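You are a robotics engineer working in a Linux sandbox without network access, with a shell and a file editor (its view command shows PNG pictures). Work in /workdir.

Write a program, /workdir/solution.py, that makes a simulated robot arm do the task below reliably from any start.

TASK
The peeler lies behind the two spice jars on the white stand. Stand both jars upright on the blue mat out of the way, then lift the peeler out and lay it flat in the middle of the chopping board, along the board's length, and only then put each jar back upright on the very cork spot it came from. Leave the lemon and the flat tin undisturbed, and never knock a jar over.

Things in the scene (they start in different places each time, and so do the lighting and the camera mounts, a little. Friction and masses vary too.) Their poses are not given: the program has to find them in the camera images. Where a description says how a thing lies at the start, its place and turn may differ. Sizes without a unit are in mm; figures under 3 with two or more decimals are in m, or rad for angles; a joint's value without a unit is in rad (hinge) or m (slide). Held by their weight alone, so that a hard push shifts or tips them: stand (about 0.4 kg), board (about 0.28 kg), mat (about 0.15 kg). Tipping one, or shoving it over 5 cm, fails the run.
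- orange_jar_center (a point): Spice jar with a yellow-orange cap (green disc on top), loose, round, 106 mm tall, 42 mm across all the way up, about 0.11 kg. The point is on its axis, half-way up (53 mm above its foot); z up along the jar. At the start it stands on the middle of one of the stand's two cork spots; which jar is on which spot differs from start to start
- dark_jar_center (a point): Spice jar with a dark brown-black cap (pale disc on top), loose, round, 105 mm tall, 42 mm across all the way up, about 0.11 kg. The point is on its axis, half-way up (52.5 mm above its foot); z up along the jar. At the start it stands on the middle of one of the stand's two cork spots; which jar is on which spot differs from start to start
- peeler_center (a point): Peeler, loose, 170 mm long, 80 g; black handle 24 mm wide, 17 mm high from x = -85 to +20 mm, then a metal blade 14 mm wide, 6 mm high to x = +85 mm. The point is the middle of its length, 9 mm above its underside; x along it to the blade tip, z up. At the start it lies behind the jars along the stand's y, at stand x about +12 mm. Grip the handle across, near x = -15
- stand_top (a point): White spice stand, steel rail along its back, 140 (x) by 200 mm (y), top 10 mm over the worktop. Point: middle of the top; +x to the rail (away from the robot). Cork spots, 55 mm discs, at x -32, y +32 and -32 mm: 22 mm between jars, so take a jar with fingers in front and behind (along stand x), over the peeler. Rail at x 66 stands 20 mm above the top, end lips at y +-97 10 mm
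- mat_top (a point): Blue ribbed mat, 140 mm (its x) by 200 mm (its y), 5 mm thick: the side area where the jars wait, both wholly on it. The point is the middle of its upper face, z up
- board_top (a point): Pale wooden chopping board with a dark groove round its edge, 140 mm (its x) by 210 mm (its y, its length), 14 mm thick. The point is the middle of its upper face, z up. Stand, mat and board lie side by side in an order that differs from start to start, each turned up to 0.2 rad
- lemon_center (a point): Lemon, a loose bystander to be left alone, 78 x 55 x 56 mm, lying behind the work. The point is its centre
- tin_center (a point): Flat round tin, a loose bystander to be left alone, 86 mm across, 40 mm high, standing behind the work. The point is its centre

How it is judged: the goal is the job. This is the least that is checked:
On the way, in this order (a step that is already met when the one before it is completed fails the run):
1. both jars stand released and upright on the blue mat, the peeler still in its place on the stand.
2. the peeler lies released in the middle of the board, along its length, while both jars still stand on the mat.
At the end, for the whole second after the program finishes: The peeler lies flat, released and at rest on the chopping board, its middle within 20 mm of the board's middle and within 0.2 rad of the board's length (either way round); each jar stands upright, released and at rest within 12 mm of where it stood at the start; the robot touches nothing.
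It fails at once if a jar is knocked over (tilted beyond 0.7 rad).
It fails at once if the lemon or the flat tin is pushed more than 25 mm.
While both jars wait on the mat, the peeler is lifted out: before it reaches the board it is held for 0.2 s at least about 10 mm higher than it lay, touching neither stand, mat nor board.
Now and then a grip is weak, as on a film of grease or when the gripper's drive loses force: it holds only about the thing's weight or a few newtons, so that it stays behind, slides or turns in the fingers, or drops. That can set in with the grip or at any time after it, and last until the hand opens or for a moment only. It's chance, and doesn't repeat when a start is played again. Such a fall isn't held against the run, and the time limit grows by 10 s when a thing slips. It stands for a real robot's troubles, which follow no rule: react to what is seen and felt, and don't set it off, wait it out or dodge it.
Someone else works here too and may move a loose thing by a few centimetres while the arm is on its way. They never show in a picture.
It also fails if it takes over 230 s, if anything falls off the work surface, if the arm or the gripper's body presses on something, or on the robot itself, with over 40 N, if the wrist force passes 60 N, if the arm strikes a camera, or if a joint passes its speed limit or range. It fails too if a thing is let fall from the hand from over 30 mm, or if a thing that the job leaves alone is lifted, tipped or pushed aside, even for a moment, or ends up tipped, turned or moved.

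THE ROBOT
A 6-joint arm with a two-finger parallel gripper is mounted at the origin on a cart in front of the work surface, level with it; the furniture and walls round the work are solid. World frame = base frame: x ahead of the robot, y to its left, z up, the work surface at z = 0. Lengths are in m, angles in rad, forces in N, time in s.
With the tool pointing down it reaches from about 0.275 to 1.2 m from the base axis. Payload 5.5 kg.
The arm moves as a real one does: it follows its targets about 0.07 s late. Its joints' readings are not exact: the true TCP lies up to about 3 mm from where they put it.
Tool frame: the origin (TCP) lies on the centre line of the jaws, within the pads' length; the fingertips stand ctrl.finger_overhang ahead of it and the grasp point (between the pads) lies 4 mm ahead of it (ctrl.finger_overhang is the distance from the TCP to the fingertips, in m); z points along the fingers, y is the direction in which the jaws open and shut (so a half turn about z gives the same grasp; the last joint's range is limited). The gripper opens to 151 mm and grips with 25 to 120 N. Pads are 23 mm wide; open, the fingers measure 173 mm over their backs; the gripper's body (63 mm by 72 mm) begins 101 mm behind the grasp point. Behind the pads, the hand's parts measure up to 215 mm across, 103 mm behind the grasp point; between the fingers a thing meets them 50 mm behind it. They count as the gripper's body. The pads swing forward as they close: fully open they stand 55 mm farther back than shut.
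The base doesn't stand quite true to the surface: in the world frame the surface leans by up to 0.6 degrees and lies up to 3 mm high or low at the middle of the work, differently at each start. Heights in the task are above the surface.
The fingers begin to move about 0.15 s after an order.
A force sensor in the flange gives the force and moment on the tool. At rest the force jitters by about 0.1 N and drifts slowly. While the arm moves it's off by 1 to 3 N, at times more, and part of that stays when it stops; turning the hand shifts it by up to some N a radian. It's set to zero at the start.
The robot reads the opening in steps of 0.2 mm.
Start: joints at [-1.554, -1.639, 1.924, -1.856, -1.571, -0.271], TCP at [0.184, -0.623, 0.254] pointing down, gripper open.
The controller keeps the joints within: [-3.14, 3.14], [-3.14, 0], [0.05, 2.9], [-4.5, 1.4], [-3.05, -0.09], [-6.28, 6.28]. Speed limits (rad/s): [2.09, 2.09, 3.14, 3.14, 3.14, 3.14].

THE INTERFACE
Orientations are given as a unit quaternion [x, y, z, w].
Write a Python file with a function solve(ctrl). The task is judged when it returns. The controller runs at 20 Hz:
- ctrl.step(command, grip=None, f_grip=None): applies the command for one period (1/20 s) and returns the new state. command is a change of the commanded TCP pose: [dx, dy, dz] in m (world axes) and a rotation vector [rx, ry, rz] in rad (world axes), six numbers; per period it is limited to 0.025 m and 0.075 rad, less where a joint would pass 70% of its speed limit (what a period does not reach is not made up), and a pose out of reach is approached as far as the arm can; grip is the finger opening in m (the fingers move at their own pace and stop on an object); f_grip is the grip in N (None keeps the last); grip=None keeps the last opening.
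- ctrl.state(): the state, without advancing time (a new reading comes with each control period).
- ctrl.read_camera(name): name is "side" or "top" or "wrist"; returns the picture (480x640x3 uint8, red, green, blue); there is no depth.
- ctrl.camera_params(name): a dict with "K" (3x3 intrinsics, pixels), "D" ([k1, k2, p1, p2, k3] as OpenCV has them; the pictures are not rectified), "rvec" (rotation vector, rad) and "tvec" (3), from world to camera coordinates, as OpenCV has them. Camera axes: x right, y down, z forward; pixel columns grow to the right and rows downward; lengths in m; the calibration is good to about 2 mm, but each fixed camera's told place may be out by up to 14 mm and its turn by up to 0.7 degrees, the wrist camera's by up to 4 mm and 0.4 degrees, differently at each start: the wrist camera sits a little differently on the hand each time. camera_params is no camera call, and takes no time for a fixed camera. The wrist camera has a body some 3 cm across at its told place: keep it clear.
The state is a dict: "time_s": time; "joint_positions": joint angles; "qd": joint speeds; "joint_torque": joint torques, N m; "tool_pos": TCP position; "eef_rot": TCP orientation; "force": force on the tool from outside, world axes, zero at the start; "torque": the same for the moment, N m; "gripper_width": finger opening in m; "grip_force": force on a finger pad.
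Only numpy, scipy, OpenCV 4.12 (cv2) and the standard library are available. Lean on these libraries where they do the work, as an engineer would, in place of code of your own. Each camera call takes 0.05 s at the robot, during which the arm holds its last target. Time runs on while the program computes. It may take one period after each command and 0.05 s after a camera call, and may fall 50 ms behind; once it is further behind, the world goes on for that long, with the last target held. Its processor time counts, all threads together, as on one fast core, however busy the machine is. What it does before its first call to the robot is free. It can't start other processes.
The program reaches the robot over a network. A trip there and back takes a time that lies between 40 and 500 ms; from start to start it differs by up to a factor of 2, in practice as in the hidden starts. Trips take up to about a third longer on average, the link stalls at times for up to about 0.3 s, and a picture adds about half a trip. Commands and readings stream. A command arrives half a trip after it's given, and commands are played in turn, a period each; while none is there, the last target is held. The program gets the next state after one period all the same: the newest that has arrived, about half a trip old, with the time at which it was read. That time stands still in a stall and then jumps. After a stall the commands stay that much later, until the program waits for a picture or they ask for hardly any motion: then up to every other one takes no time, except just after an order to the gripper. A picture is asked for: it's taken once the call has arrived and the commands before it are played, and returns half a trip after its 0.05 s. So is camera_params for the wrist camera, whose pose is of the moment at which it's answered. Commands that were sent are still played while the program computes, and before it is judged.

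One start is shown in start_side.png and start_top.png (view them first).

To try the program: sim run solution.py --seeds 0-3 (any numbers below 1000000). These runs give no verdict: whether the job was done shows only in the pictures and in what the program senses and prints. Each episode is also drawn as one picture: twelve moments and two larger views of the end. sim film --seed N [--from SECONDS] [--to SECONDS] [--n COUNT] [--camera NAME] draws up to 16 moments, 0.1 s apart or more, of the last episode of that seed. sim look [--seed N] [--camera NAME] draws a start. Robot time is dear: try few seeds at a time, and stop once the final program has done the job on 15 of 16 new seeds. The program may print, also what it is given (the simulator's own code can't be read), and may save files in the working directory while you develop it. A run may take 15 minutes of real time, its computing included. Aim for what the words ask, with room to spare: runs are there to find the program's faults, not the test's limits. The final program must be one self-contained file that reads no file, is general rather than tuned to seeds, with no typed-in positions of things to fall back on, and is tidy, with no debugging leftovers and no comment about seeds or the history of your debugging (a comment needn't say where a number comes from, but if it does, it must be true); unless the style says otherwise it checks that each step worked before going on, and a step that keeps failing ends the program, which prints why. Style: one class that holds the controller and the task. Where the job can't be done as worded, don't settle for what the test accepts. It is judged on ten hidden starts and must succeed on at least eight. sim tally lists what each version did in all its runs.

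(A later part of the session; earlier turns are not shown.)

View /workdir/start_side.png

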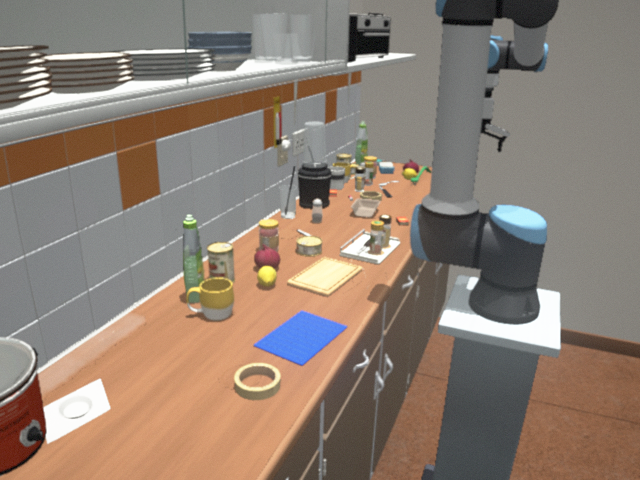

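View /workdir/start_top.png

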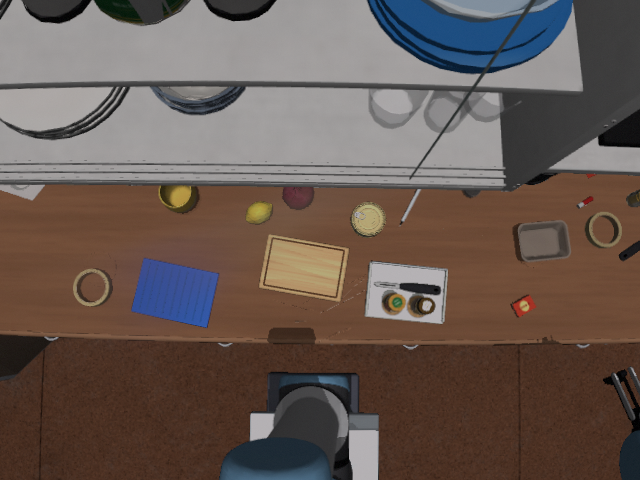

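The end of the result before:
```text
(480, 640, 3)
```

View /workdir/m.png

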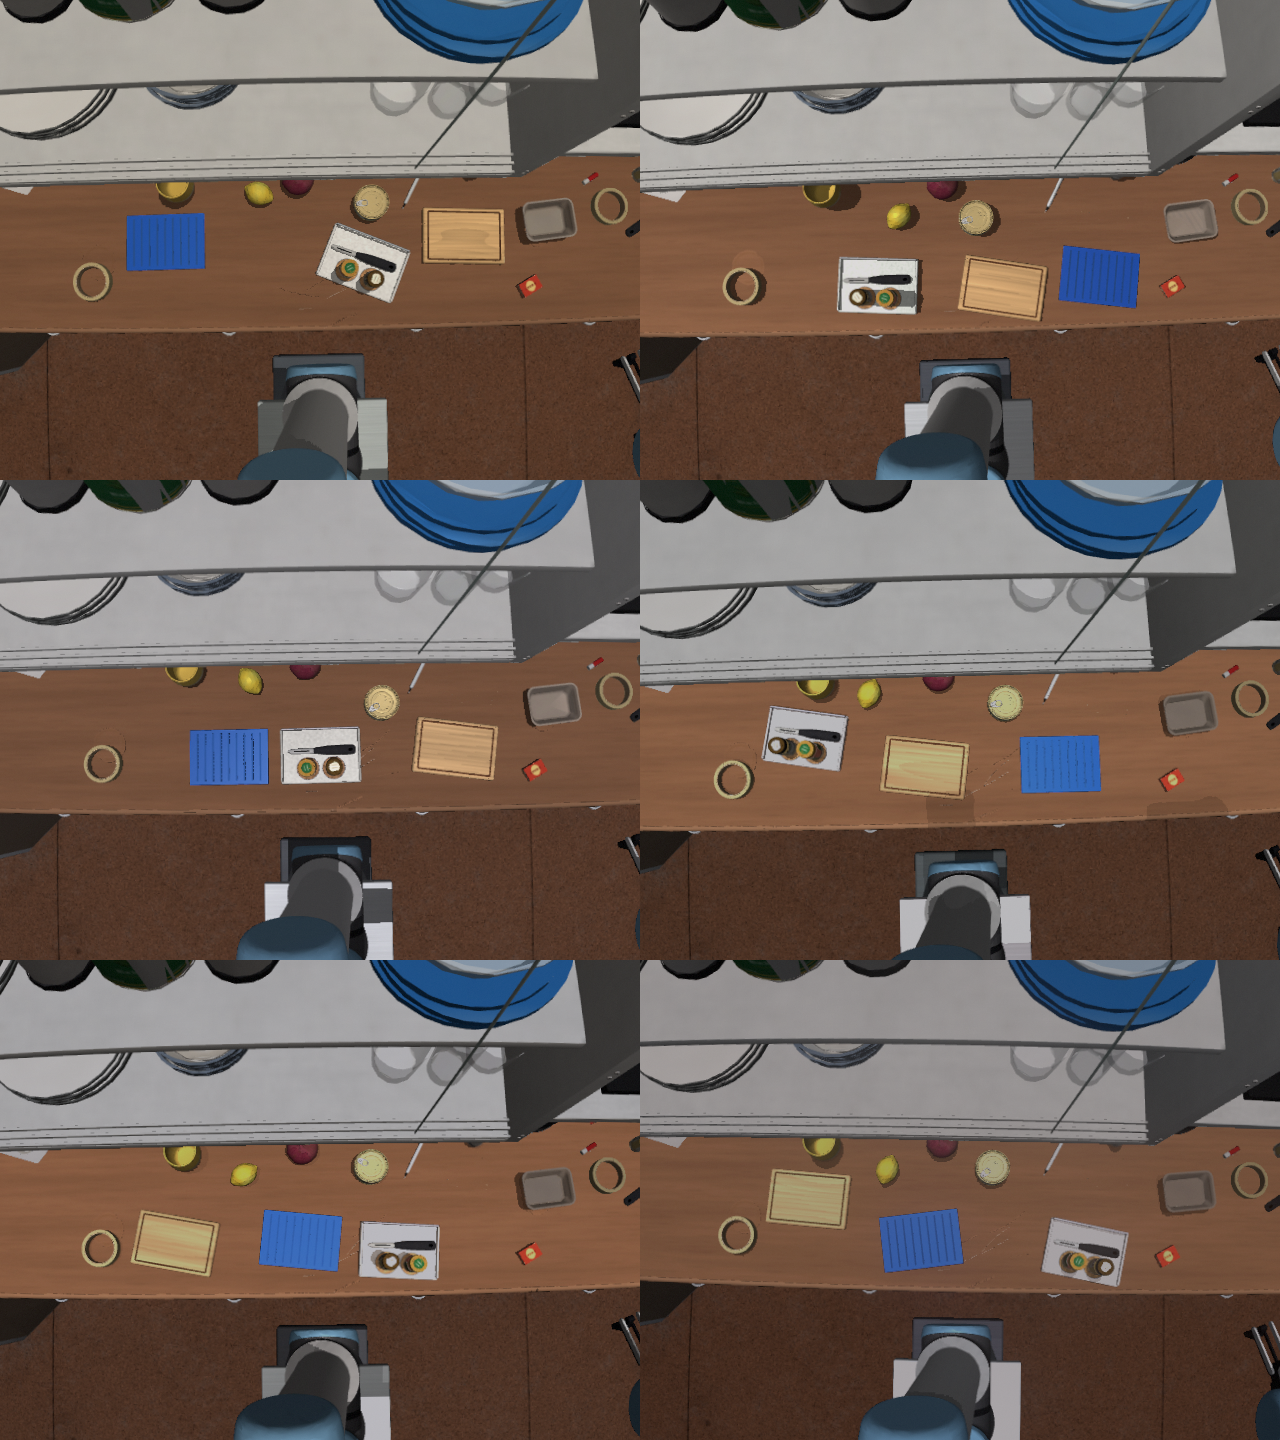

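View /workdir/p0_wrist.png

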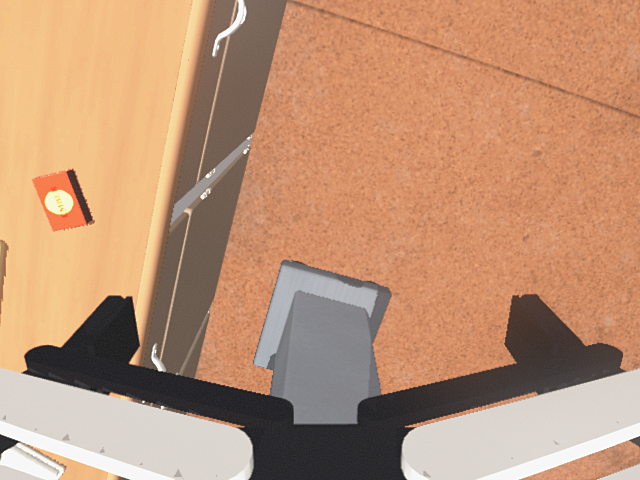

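```bash
cd /workdir; python3 -c "
import cv2,numpy as np
a=cv2.imread('p0_top.png');b=cv2.imread('p0_side.png')
cv2.imwrite('m.png',cv2.resize(np.vstack([a,b]),None,fx=2,fy=2,interpolation=cv2.INTER_CUBIC))"
```

View /workdir/m.png

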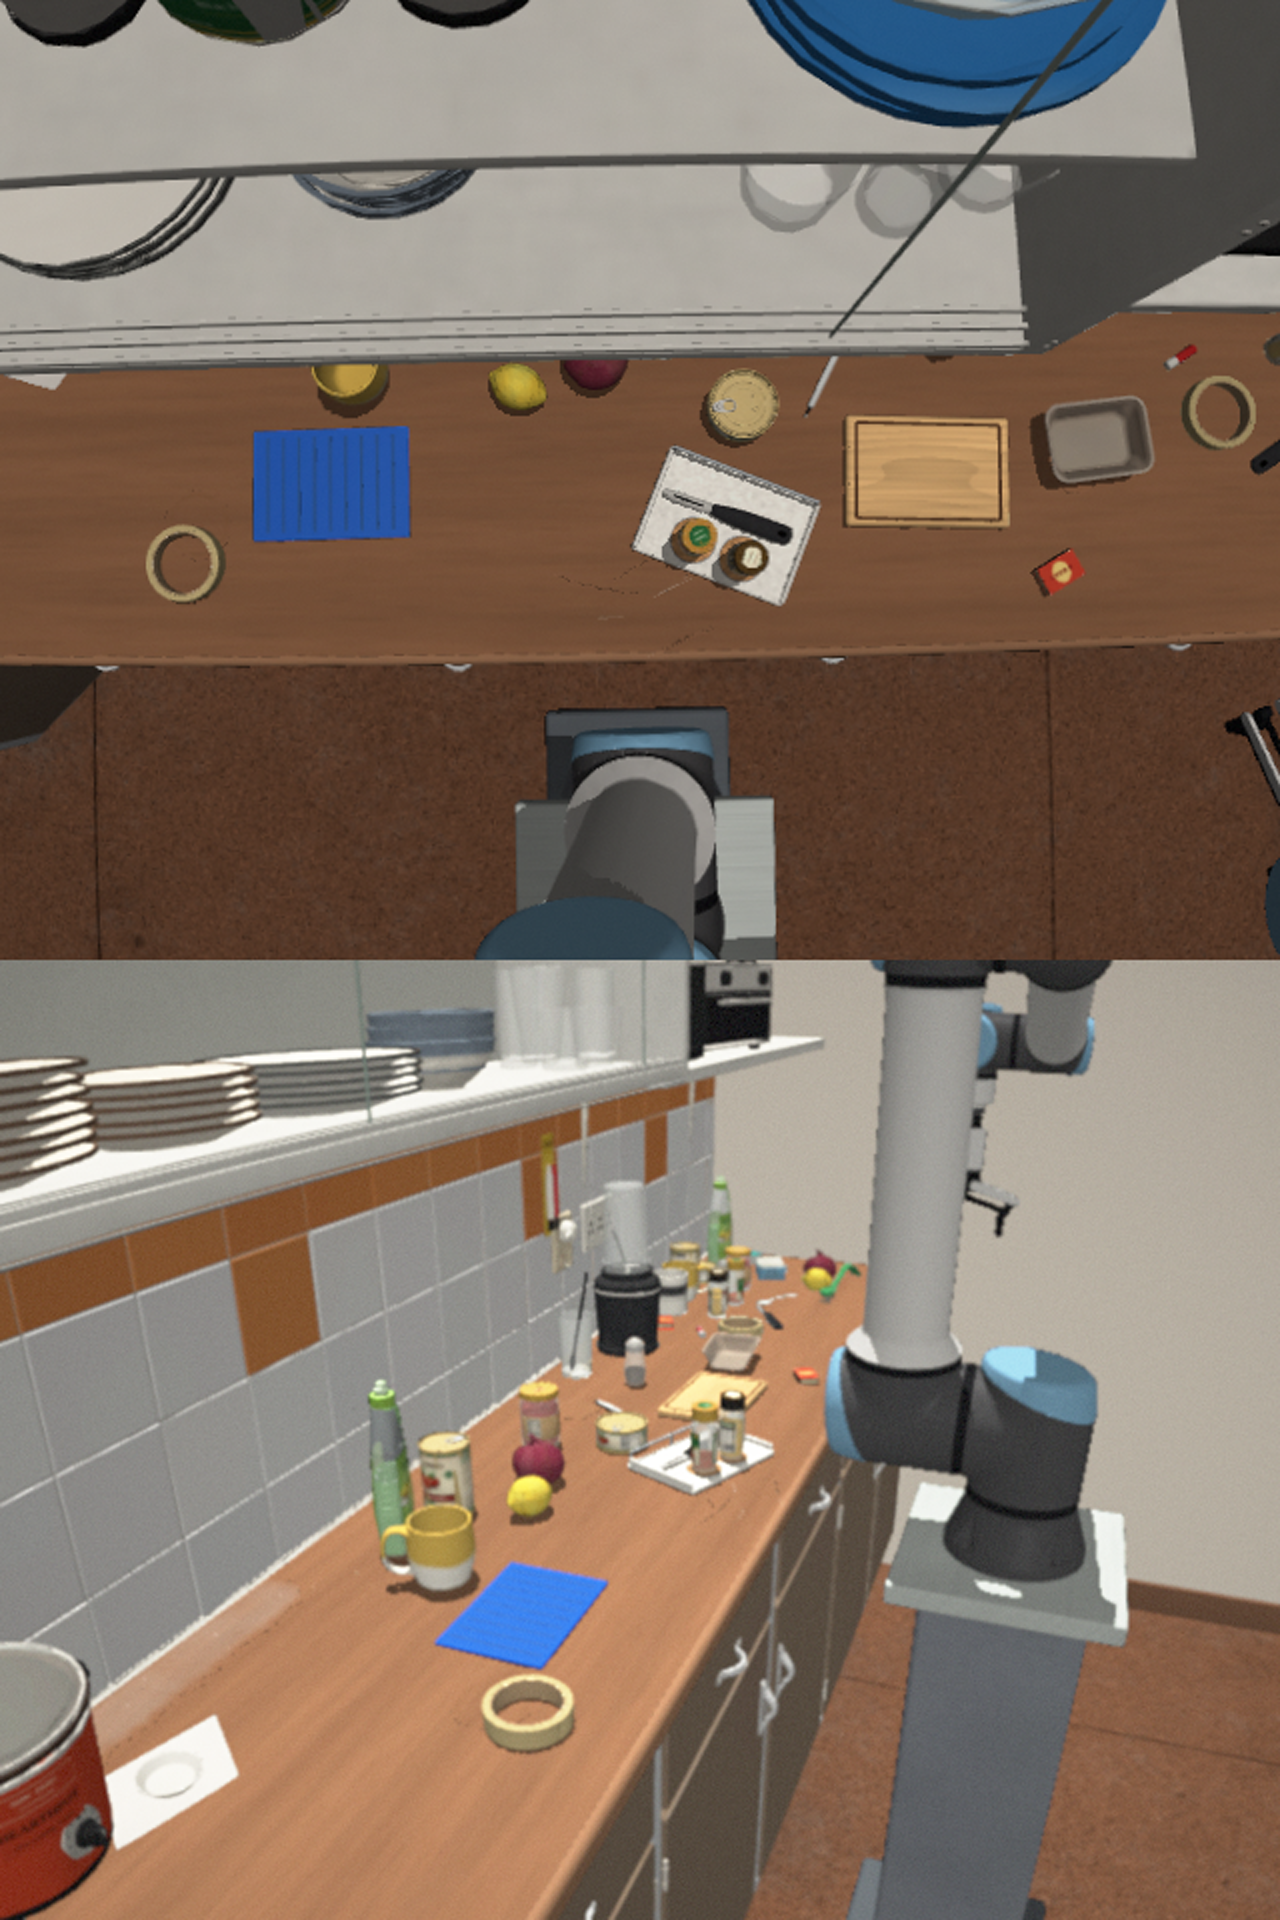

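```bash
cd /workdir; cat > g.py <<'E'
import numpy as np,cv2
def cam(f,cx,cy,k,r,t):
    R=cv2.Rodrigues(np.array(r))[0];return np.array([[f,0,cx],[0,f,cy],[0,0,1.]]),np.array([k,0,0,0,0]),R,-R.T@np.array(t)
T=cam(550.753,316.336,232.48,-.13133,[2.15304522,-2.19419149,0.10335174],[0.03367231,0.55189496,1.32182605])
S=cam(532.818,315.49,242.32,-.1096,[0.47299769,-2.43511711,1.57583289],[0.51709839,0.14280072,1.43997757])
def ray(c,u,v):
    p=cv2.undistortPoints(np.array([[[u,v]]],float),c[0],c[1]).ravel();return c[3],c[2].T@np.r_[p,1]
def pl(c,u,v,z):
    o,d=ray(c,u,v);return o+d*(z-o[2])/d[2]
for z in (.45,.5,.55,.6): print(z,pl(T,100,183,z),pl(T,500,176,z),pl(S,0,130,z),pl(S,185,90,z),pl(S,340,58,z))
for n,u,v in [('mat',166,242),('stand',363,262),('board',464,236),('lemon',258,193),('tin',371,202),('mug',175,188),('edge',320,330),('tray',548,220),('ring',92,281),('pen',405,204)]: print(n,pl(T,u,v,0.01))
E
python3 g.py
```

```text
0.45 [0.6053351  0.39592666 0.45      ] [ 0.60397911 -0.29347062  0.45      ] [1.22693203 0.4653336  0.45      ] [ 1.14452868 -0.2314027   0.45      ] [ 1.05599172 -1.61375617  0.45      ]
0.5 [0.59556104 0.37576116 0.5       ] [ 0.59427893 -0.27607898  0.5       ] [1.00191825 0.63119654 0.5       ] [0.93482706 0.06392751 0.5       ] [ 0.862742   -1.06155755  0.5       ]
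0.55 [0.58578698 0.35559567 0.55      ] [ 0.58457874 -0.25868735  0.55      ] [0.77690448 0.79705947 0.55      ] [0.72512544 0.35925773 0.55      ] [ 0.66949229 -0.50935893  0.55      ]
0.6 [0.57601293 0.33543017 0.6       ] [ 0.57487856 -0.24129571  0.6       ] [0.5518907  0.96292241 0.6       ] [0.51542382 0.65458794 0.6       ] [0.47624258 0.04283968 0.6       ]
mat [0.53716804 0.39898904 0.01      ]
stand [ 0.47862099 -0.09052978  0.01      ]
board [ 0.53812226 -0.34557804  0.01      ]
lemon [0.65575855 0.16704216 0.01      ]
tin [ 0.62768665 -0.11454001  0.01      ]
mug [0.6732365  0.37713635 0.01      ]
edge [0.31425679 0.01876607 0.01      ]
tray [ 0.5746717  -0.56669618  0.01      ]
ring [0.44204551 0.58972571 0.01      ]
pen [ 0.62119225 -0.19960319  0.01      ]
```

```bash
cd /workdir; mkdir -p d; cat > probe1.py <<'E'
import numpy as np, cv2, pickle, time
from scipy.spatial.transform import Rotation as Rot
def solve(ctrl):
    s=ctrl.state(); P=[s['tool_pos'].copy(),Rot.from_quat(s['eef_rot'])]
    rec=[]
    def snap(n,tag):
        for _ in range(5): ctrl.step(np.zeros(6))
        t0=ctrl.state()['time_s']
        im=ctrl.read_camera(n); s=ctrl.state(); p=ctrl.camera_params(n)
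        rec.append(dict(tag=tag,im=im,s=s,p=p,cmd=(P[0].copy(),P[1].as_quat())))
        print(tag,round(t0,2),round(s['time_s'],2),round(ctrl.state()['time_s'],2),(s['tool_pos']-P[0]).round(4),s['force'].round(2),s['gripper_width'])
        return im,p
    def move(p,yaw=0,grip=None,v=.25):
        R=Rot.from_euler('z',yaw)*Rot.from_matrix([[0,-1,0],[-1,0,0],[0,0,-1]])
        d=np.array(p)-P[0]; r=(R*P[1].inv()).as_rotvec()
        n=int(max(np.linalg.norm(d)/v,np.linalg.norm(r)/.7,.4)*1.57*20)
        for f in np.diff(.5-.5*np.cos(np.linspace(0,np.pi,n+1))): ctrl.step(np.r_[d*f,r*f],grip)
        P[0]=np.array(p,float);P[1]=R
    im,p=snap('top','top'); snap('side','side')
    R=cv2.Rodrigues(p['rvec'])[0]
    X,Y=np.meshgrid(np.arange(.33,.66,.002),np.arange(-.52,.56,.002),indexing='ij')
    uv=cv2.projectPoints(np.stack([X,Y,X*0+.01],-1).reshape(-1,3),p['rvec'],p['tvec'],p['K'],p['D'])[0].reshape(X.shape+(2,)).astype('f')
    o=cv2.remap(im,uv,None,1).astype('f'); r,g,b=o.transpose(2,0,1)
    med=np.median(o.reshape(-1,3),0)
    out=[]
    for n,m in dict(mat=b>1.5*r,stand=(o.min(2)>.75*o.max(2))&(g>1.5*med[1]),board=(g>1.45*med[1])&(b<.75*r)).items():
        sc=cv2.blur(m.astype('f'),(100,70),borderType=cv2.BORDER_CONSTANT); i=np.unravel_index(sc.argmax(),sc.shape); out.append((Y[i],X[i],n)); print(n,X[i],Y[i],sc.max())
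    move([.42,-.5,.24],grip=.09)
    for y,x,n in sorted(out):
        move([min(x,.46),y,.20]); snap('wrist',n)
        if n=='stand':
            move([min(x-.03,.46),y+.03,.16]); snap('wrist',n+'2')
            move([min(x-.03,.46),y-.03,.16]); snap('wrist',n+'3')
            snap('side','side2')
    pickle.dump(rec,open(f'd/p1_{int(time.time()*10)}.pkl','wb'))
E
sim run probe1.py --seeds 1-4; ls d pics
```

```text
seed 1: ran (17.95 s)
  peaks (forces smoothed over 0.04 s; joint_speed as a share of its limit): {'wrist_N': 3.74, 'joint_speed': 0.27}
  printed:
    top 0.08 0.6 0.6 [-0. -0.  0.] [-0.01 -0.08  0.08] 0.150792
    side 0.86 1.37 1.37 [-0.  0. -0.] [-0.19 -0.02  0.18] 0.150792
    mat 0.5400000000000003 0.4020000000000008 0.9797143
    stand 0.48800000000000016 -0.08999999999999964 0.54314286
    board 0.5420000000000003 -0.34399999999999986 0.852
    board 4.3 4.83 5.15 [-0. -0.  0.] [-1.68 -0.99 -0.05] 0.090036
    stand 6.95 7.42 7.83 [0. 0. 0.] [-2.32 -1.2  -0.02] 0.090036
    stand2 8.7 9.23 9.54 [-0.  0.  0.] [-1.93 -0.78  0.39] 0.090036
    stand3 10.39 10.88 11.26 [-0.  0.  0.] [-1.35 -0.53 -0.1 ] 0.090036
    side2 11.55 12.12 12.12 [ 0. -0.  0.] [-1.32 -0.63 -0.32] 0.090036
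    mat 15.61 16.13 16.48 [-0.  0. -0.] [-2.25 -0.66 -0.26] 0.090036
seed 2: ran (16.62 s, 0.07 s of it while the program computed)
  peaks (forces smoothed over 0.04 s; joint_speed as a share of its limit): {'wrist_N': 3.37, 'joint_speed': 0.28}; upsets: ['mat was moved 19 mm at 4.3 s']
  printed:
    top 0.03 0.68 0.68 [ 0. -0.  0.] [-0.02  0.09 -0.09] 0.150792
    side 0.93 1.46 1.46 [ 0. -0.  0.] [ 0.28 -0.01  0.08] 0.150792
    mat 0.46200000000000013 -0.33799999999999986 0.92728573
    stand 0.4560000000000001 0.22800000000000065 0.6012857
    board 0.4420000000000001 -0.08599999999999963 0.8192857
    mat 4.48 4.98 5.28 [-0.  0.  0.] [-0.05 -1.22 -0.27] 0.090036
    board 7.07 7.58 7.88 [-0. -0.  0.] [-0.78 -0.75  0.01] 0.090036
    stand 10.07 10.56 10.87 [ 0. -0.  0.] [-0.34 -1.24 -0.21] 0.090036
    stand2 11.78 12.3 12.62 [-0. -0.  0.] [-0.1  -1.04  0.16] 0.090036
    stand3 13.41 14.03 14.32 [-0. -0.  0.] [ 0.45 -0.34 -0.47] 0.090036
    side2 14.62 15.15 15.15 [-0. -0.  0.] [ 0.34 -0.24 -0.24] 0.090036
seed 3: ran (15.94 s, 0.07 s of it while the program computed)
  peaks (forces smoothed over 0.04 s; joint_speed as a share of its limit): {'wrist_N': 2.47, 'joint_speed': 0.28}; upsets: ['mat was moved 25 mm at 8.5 s']
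  printed:
    top 0.12 0.55 0.55 [-0. -0.  0.] [0.3  0.06 0.14] 0.150792
    side 0.8 1.25 1.25 [-0.  0. -0.] [ 0.03  0.11 -0.04] 0.150792
    mat 0.46600000000000014 0.23400000000000065 0.98557144
    stand 0.46800000000000014 0.004000000000000448 0.7212857
    board 0.48000000000000015 -0.33799999999999986 0.8462857
    board 4.23 4.78 5.03 [-0. -0.  0.] [-0.4  -1.12 -0.26] 0.090036
    stand 7.32 7.8 8.08 [-0.  0.  0.] [ 0.32 -1.25 -0.91] 0.090036
    stand2 8.94 9.36 9.62 [-0.  0.  0.] [ 0.08 -0.85 -0.39] 0.090036
    stand3 10.47 10.92 11.18 [-0. -0.  0.] [ 0.24 -0.46 -0.8 ] 0.090036
    side2 11.47 11.91 11.91 [-0.  0. -0.] [ 0.41 -0.33 -0.97] 0.090036
    mat 13.8 14.25 14.5 [-0. -0. -0.] [ 0.22 -0.45 -0.65] 0.090036
seed 4: ran (17.76 s)
  peaks (forces smoothed over 0.04 s; joint_speed as a share of its limit): {'wrist_N': 5.14, 'joint_speed': 0.25}
  printed:
    top 0.08 0.61 0.61 [-0. -0.  0.] [ 0.04 -0.07 -0.  ] 0.150792
    side 0.88 1.4 1.4 [ 0. -0.  0.] [ 0.09  0.16 -0.1 ] 0.150792
    mat 0.45800000000000013 -0.23999999999999977 0.96914285
    stand 0.5420000000000003 0.3920000000000008 0.5534286
    board 0.46800000000000014 0.09200000000000053 0.8
    mat 4.97 5.47 5.85 [0. 0. 0.] [-0.12  1.35  0.37] 0.090036
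    board 8.08 8.67 8.99 [-0. -0.  0.] [-0.39  1.7   0.18] 0.090036
    stand 11.08 11.68 12.01 [-0.  0.  0.] [-0.66  1.57  0.12] 0.090036
    stand2 12.88 13.46 13.77 [-0. -0.  0.] [-0.37  1.9   0.41] 0.090036
    stand3 14.62 15.15 15.48 [-0. -0.  0.] [-0.33  1.2   0.05] 0.090036
    side2 15.77 16.3 16.3 [ 0. -0.  0.] [-0.19  1.2   0.08] 0.090036
seed 1 drawn, picture: /workdir/pics/film_5_1.png
seed 2 drawn, picture: /workdir/pics/film_5_2.png
seed 3 drawn, picture: /workdir/pics/film_5_3.png
seed 4 drawn, picture: /workdir/pics/film_5_4.png
4 run
d:
p1_17992209029.pkl
p1_17992209041.pkl
p1_17992209050.pkl
p1_17992209066.pkl

pics:
film_5_1.png
film_5_2.png
film_5_3.png
film_5_4.png
look_1.png
look_2.png
look_3.png
look_4.png
look_5.png
look_6.png
look_7.png
```

```bash
cd /workdir; python3 -c "
import cv2,numpy as np,pickle,glob
from scipy.spatial.transform import Rotation as Rot
rows=[]
for f in sorted(glob.glob('d/p1*')):
    r={x['tag']:x for x in pickle.load(open(f,'rb'))}
    rows.append(np.hstack([r[k]['im'][...,::-1] for k in ('stand','board','mat')]))
    for k in ('stand','board','mat'):
        x=r[k];R=cv2.Rodrigues(x['p']['rvec'])[0];c=-R.T@x['p']['tvec'];T=Rot.from_quat(x['s']['eef_rot'])
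        print(T.inv().apply(c-x['s']['tool_pos']).round(4),(T.inv()*Rot.from_matrix(R.T)).as_rotvec().round(4),x['s']['joint_positions'].round(2))
cv2.imwrite('m.png',np.vstack(rows))"
```

View /workdir/m.png

View /workdir/pics/film_5_4.png

```text
[ 0.0944 -0.0045 -0.2011] [-0.2766 -0.2778  1.5528] [-0.38 -1.97  2.27 -1.87 -1.57  1.19]
[ 0.0944 -0.0045 -0.2011] [-0.2766 -0.2778  1.5527] [-0.94 -1.75  2.12 -1.94 -1.57  0.63]
[ 0.0944 -0.0045 -0.2011] [-0.2765 -0.2778  1.5527] [ 0.13 -1.86  2.2  -1.91 -1.57  1.7 ]
[ 0.0944 -0.0045 -0.2011] [-0.2766 -0.2778  1.5527] [ 0.12 -1.87  2.21 -1.91 -1.57  1.69]
[ 0.0944 -0.0045 -0.2011] [-0.2766 -0.2778  1.5527] [-0.59 -1.99  2.28 -1.86 -1.57  0.98]
[ 0.0944 -0.0045 -0.2011] [-0.2765 -0.2778  1.5527] [-0.94 -1.75  2.12 -1.94 -1.57  0.63]
[ 0.0944 -0.0045 -0.2011] [-0.2766 -0.2778  1.5527] [-0.57 -1.95  2.26 -1.88 -1.57  1.  ]
[ 0.0944 -0.0045 -0.2011] [-0.2766 -0.2778  1.5527] [-0.95 -1.74  2.11 -1.94 -1.57  0.62]
[ 0.0944 -0.0045 -0.2011] [-0.2766 -0.2778  1.5527] [ 0.43 -1.68  2.06 -1.95 -1.57  2.  ]
[ 0.0944 -0.0045 -0.2011] [-0.2766 -0.2778  1.5527] [ 0.41 -1.69  2.07 -1.95 -1.57  1.98]
[ 0.0944 -0.0045 -0.2011] [-0.2766 -0.2778  1.5527] [-0.18 -1.95  2.26 -1.88 -1.57  1.39]
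[ 0.0944 -0.0045 -0.2011] [-0.2766 -0.2778  1.5527] [-0.83 -1.85  2.2  -1.91 -1.57  0.74]
```

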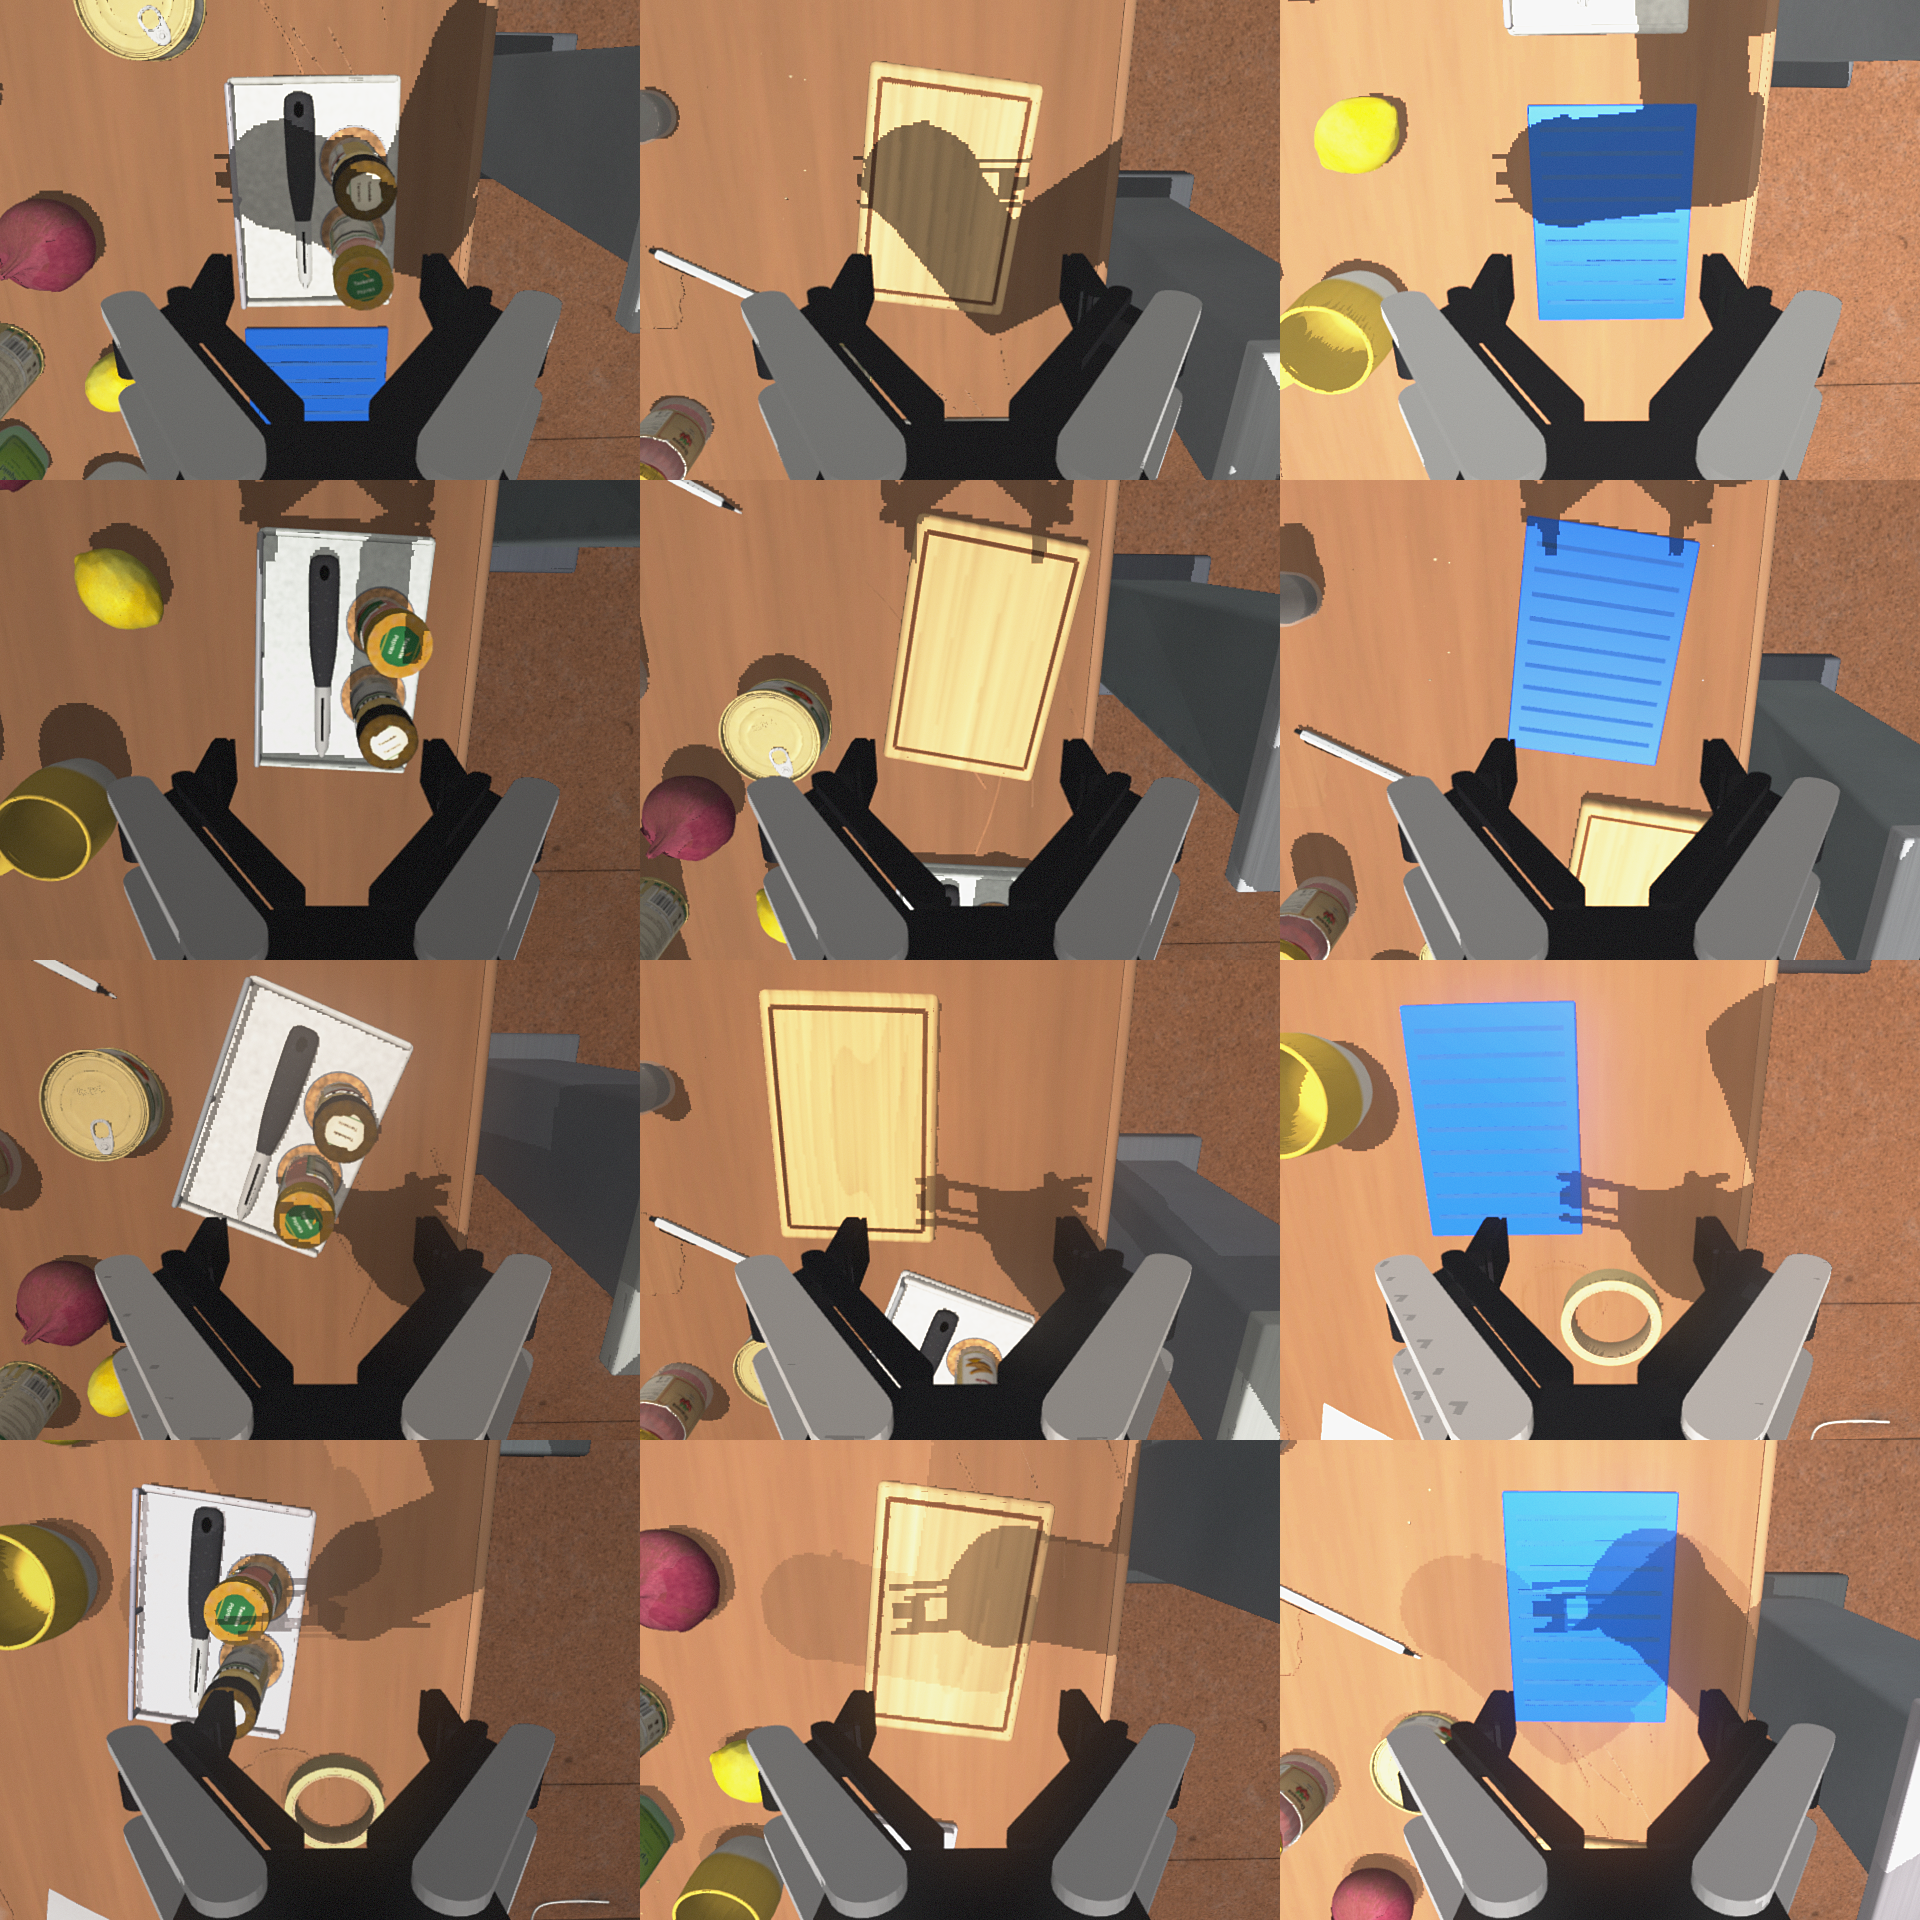

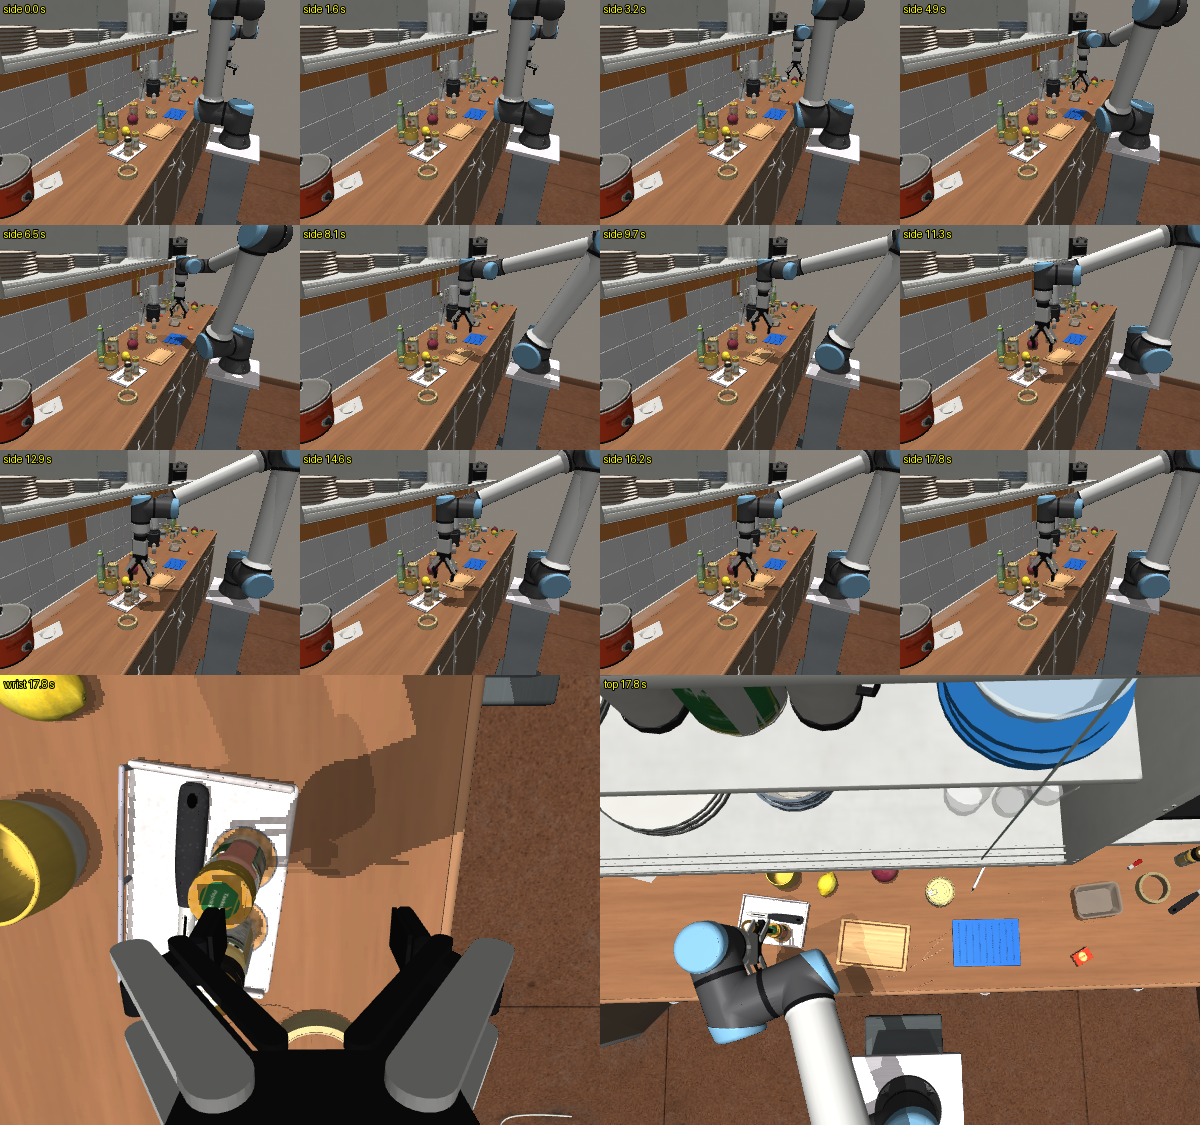

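```bash
cd /workdir; cat > z.py <<'E'
import cv2,numpy as np,pickle,glob
rows=[];S=[]
for f in sorted(glob.glob('d/p1*')):
    r={x['tag']:x for x in pickle.load(open(f,'rb'))}
    im=r['stand2']['im'][0:340,120:460]; f=im.astype('f')+4
    br=np.clip(f[...,2]/f[...,0]*200,0,255).astype('u1')
    rows.append(np.hstack([cv2.resize(a,None,fx=1.5,fy=1.5) for a in (im[...,::-1],cv2.merge([br]*3),r['stand3']['im'][0:340,120:460,::-1])]))
    S.append(r['side2']['im'][...,::-1]); print(r['side2']['p']['rvec'],r['side2']['p']['tvec'],r['side2']['p']['K'][0],r['side2']['s']['tool_pos'])
cv2.imwrite('m.png',np.vstack(rows))
cv2.imwrite('m2.png',cv2.resize(S[3],None,fx=2.5,fy=2.5,interpolation=cv2.INTER_CUBIC))
E
python3 z.py
```

View /workdir/m.png

View /workdir/m2.png

```text
[ 0.53381724 -2.3997488   1.58114076] [0.53501905 0.16173668 1.42327354] [532.81786413   0.         315.49157028] [ 0.43798447 -0.02599849  0.15999452]
[ 0.46323969 -2.40498687  1.5461679 ] [0.56788765 0.13333736 1.41661238] [532.81786413   0.         315.49157028] [0.42599308 0.19799465 0.16001454]
[ 0.47299769 -2.43511711  1.57583289] [0.51709839 0.14280072 1.43997757] [532.81786413   0.         315.49157028] [ 0.45800065 -0.12000261  0.16001428]
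[ 0.54373314 -2.411877    1.58879107] [0.53476875 0.17968458 1.4291866 ] [532.81786413   0.         315.49157028] [0.46000879 0.36199041 0.16000812]
```

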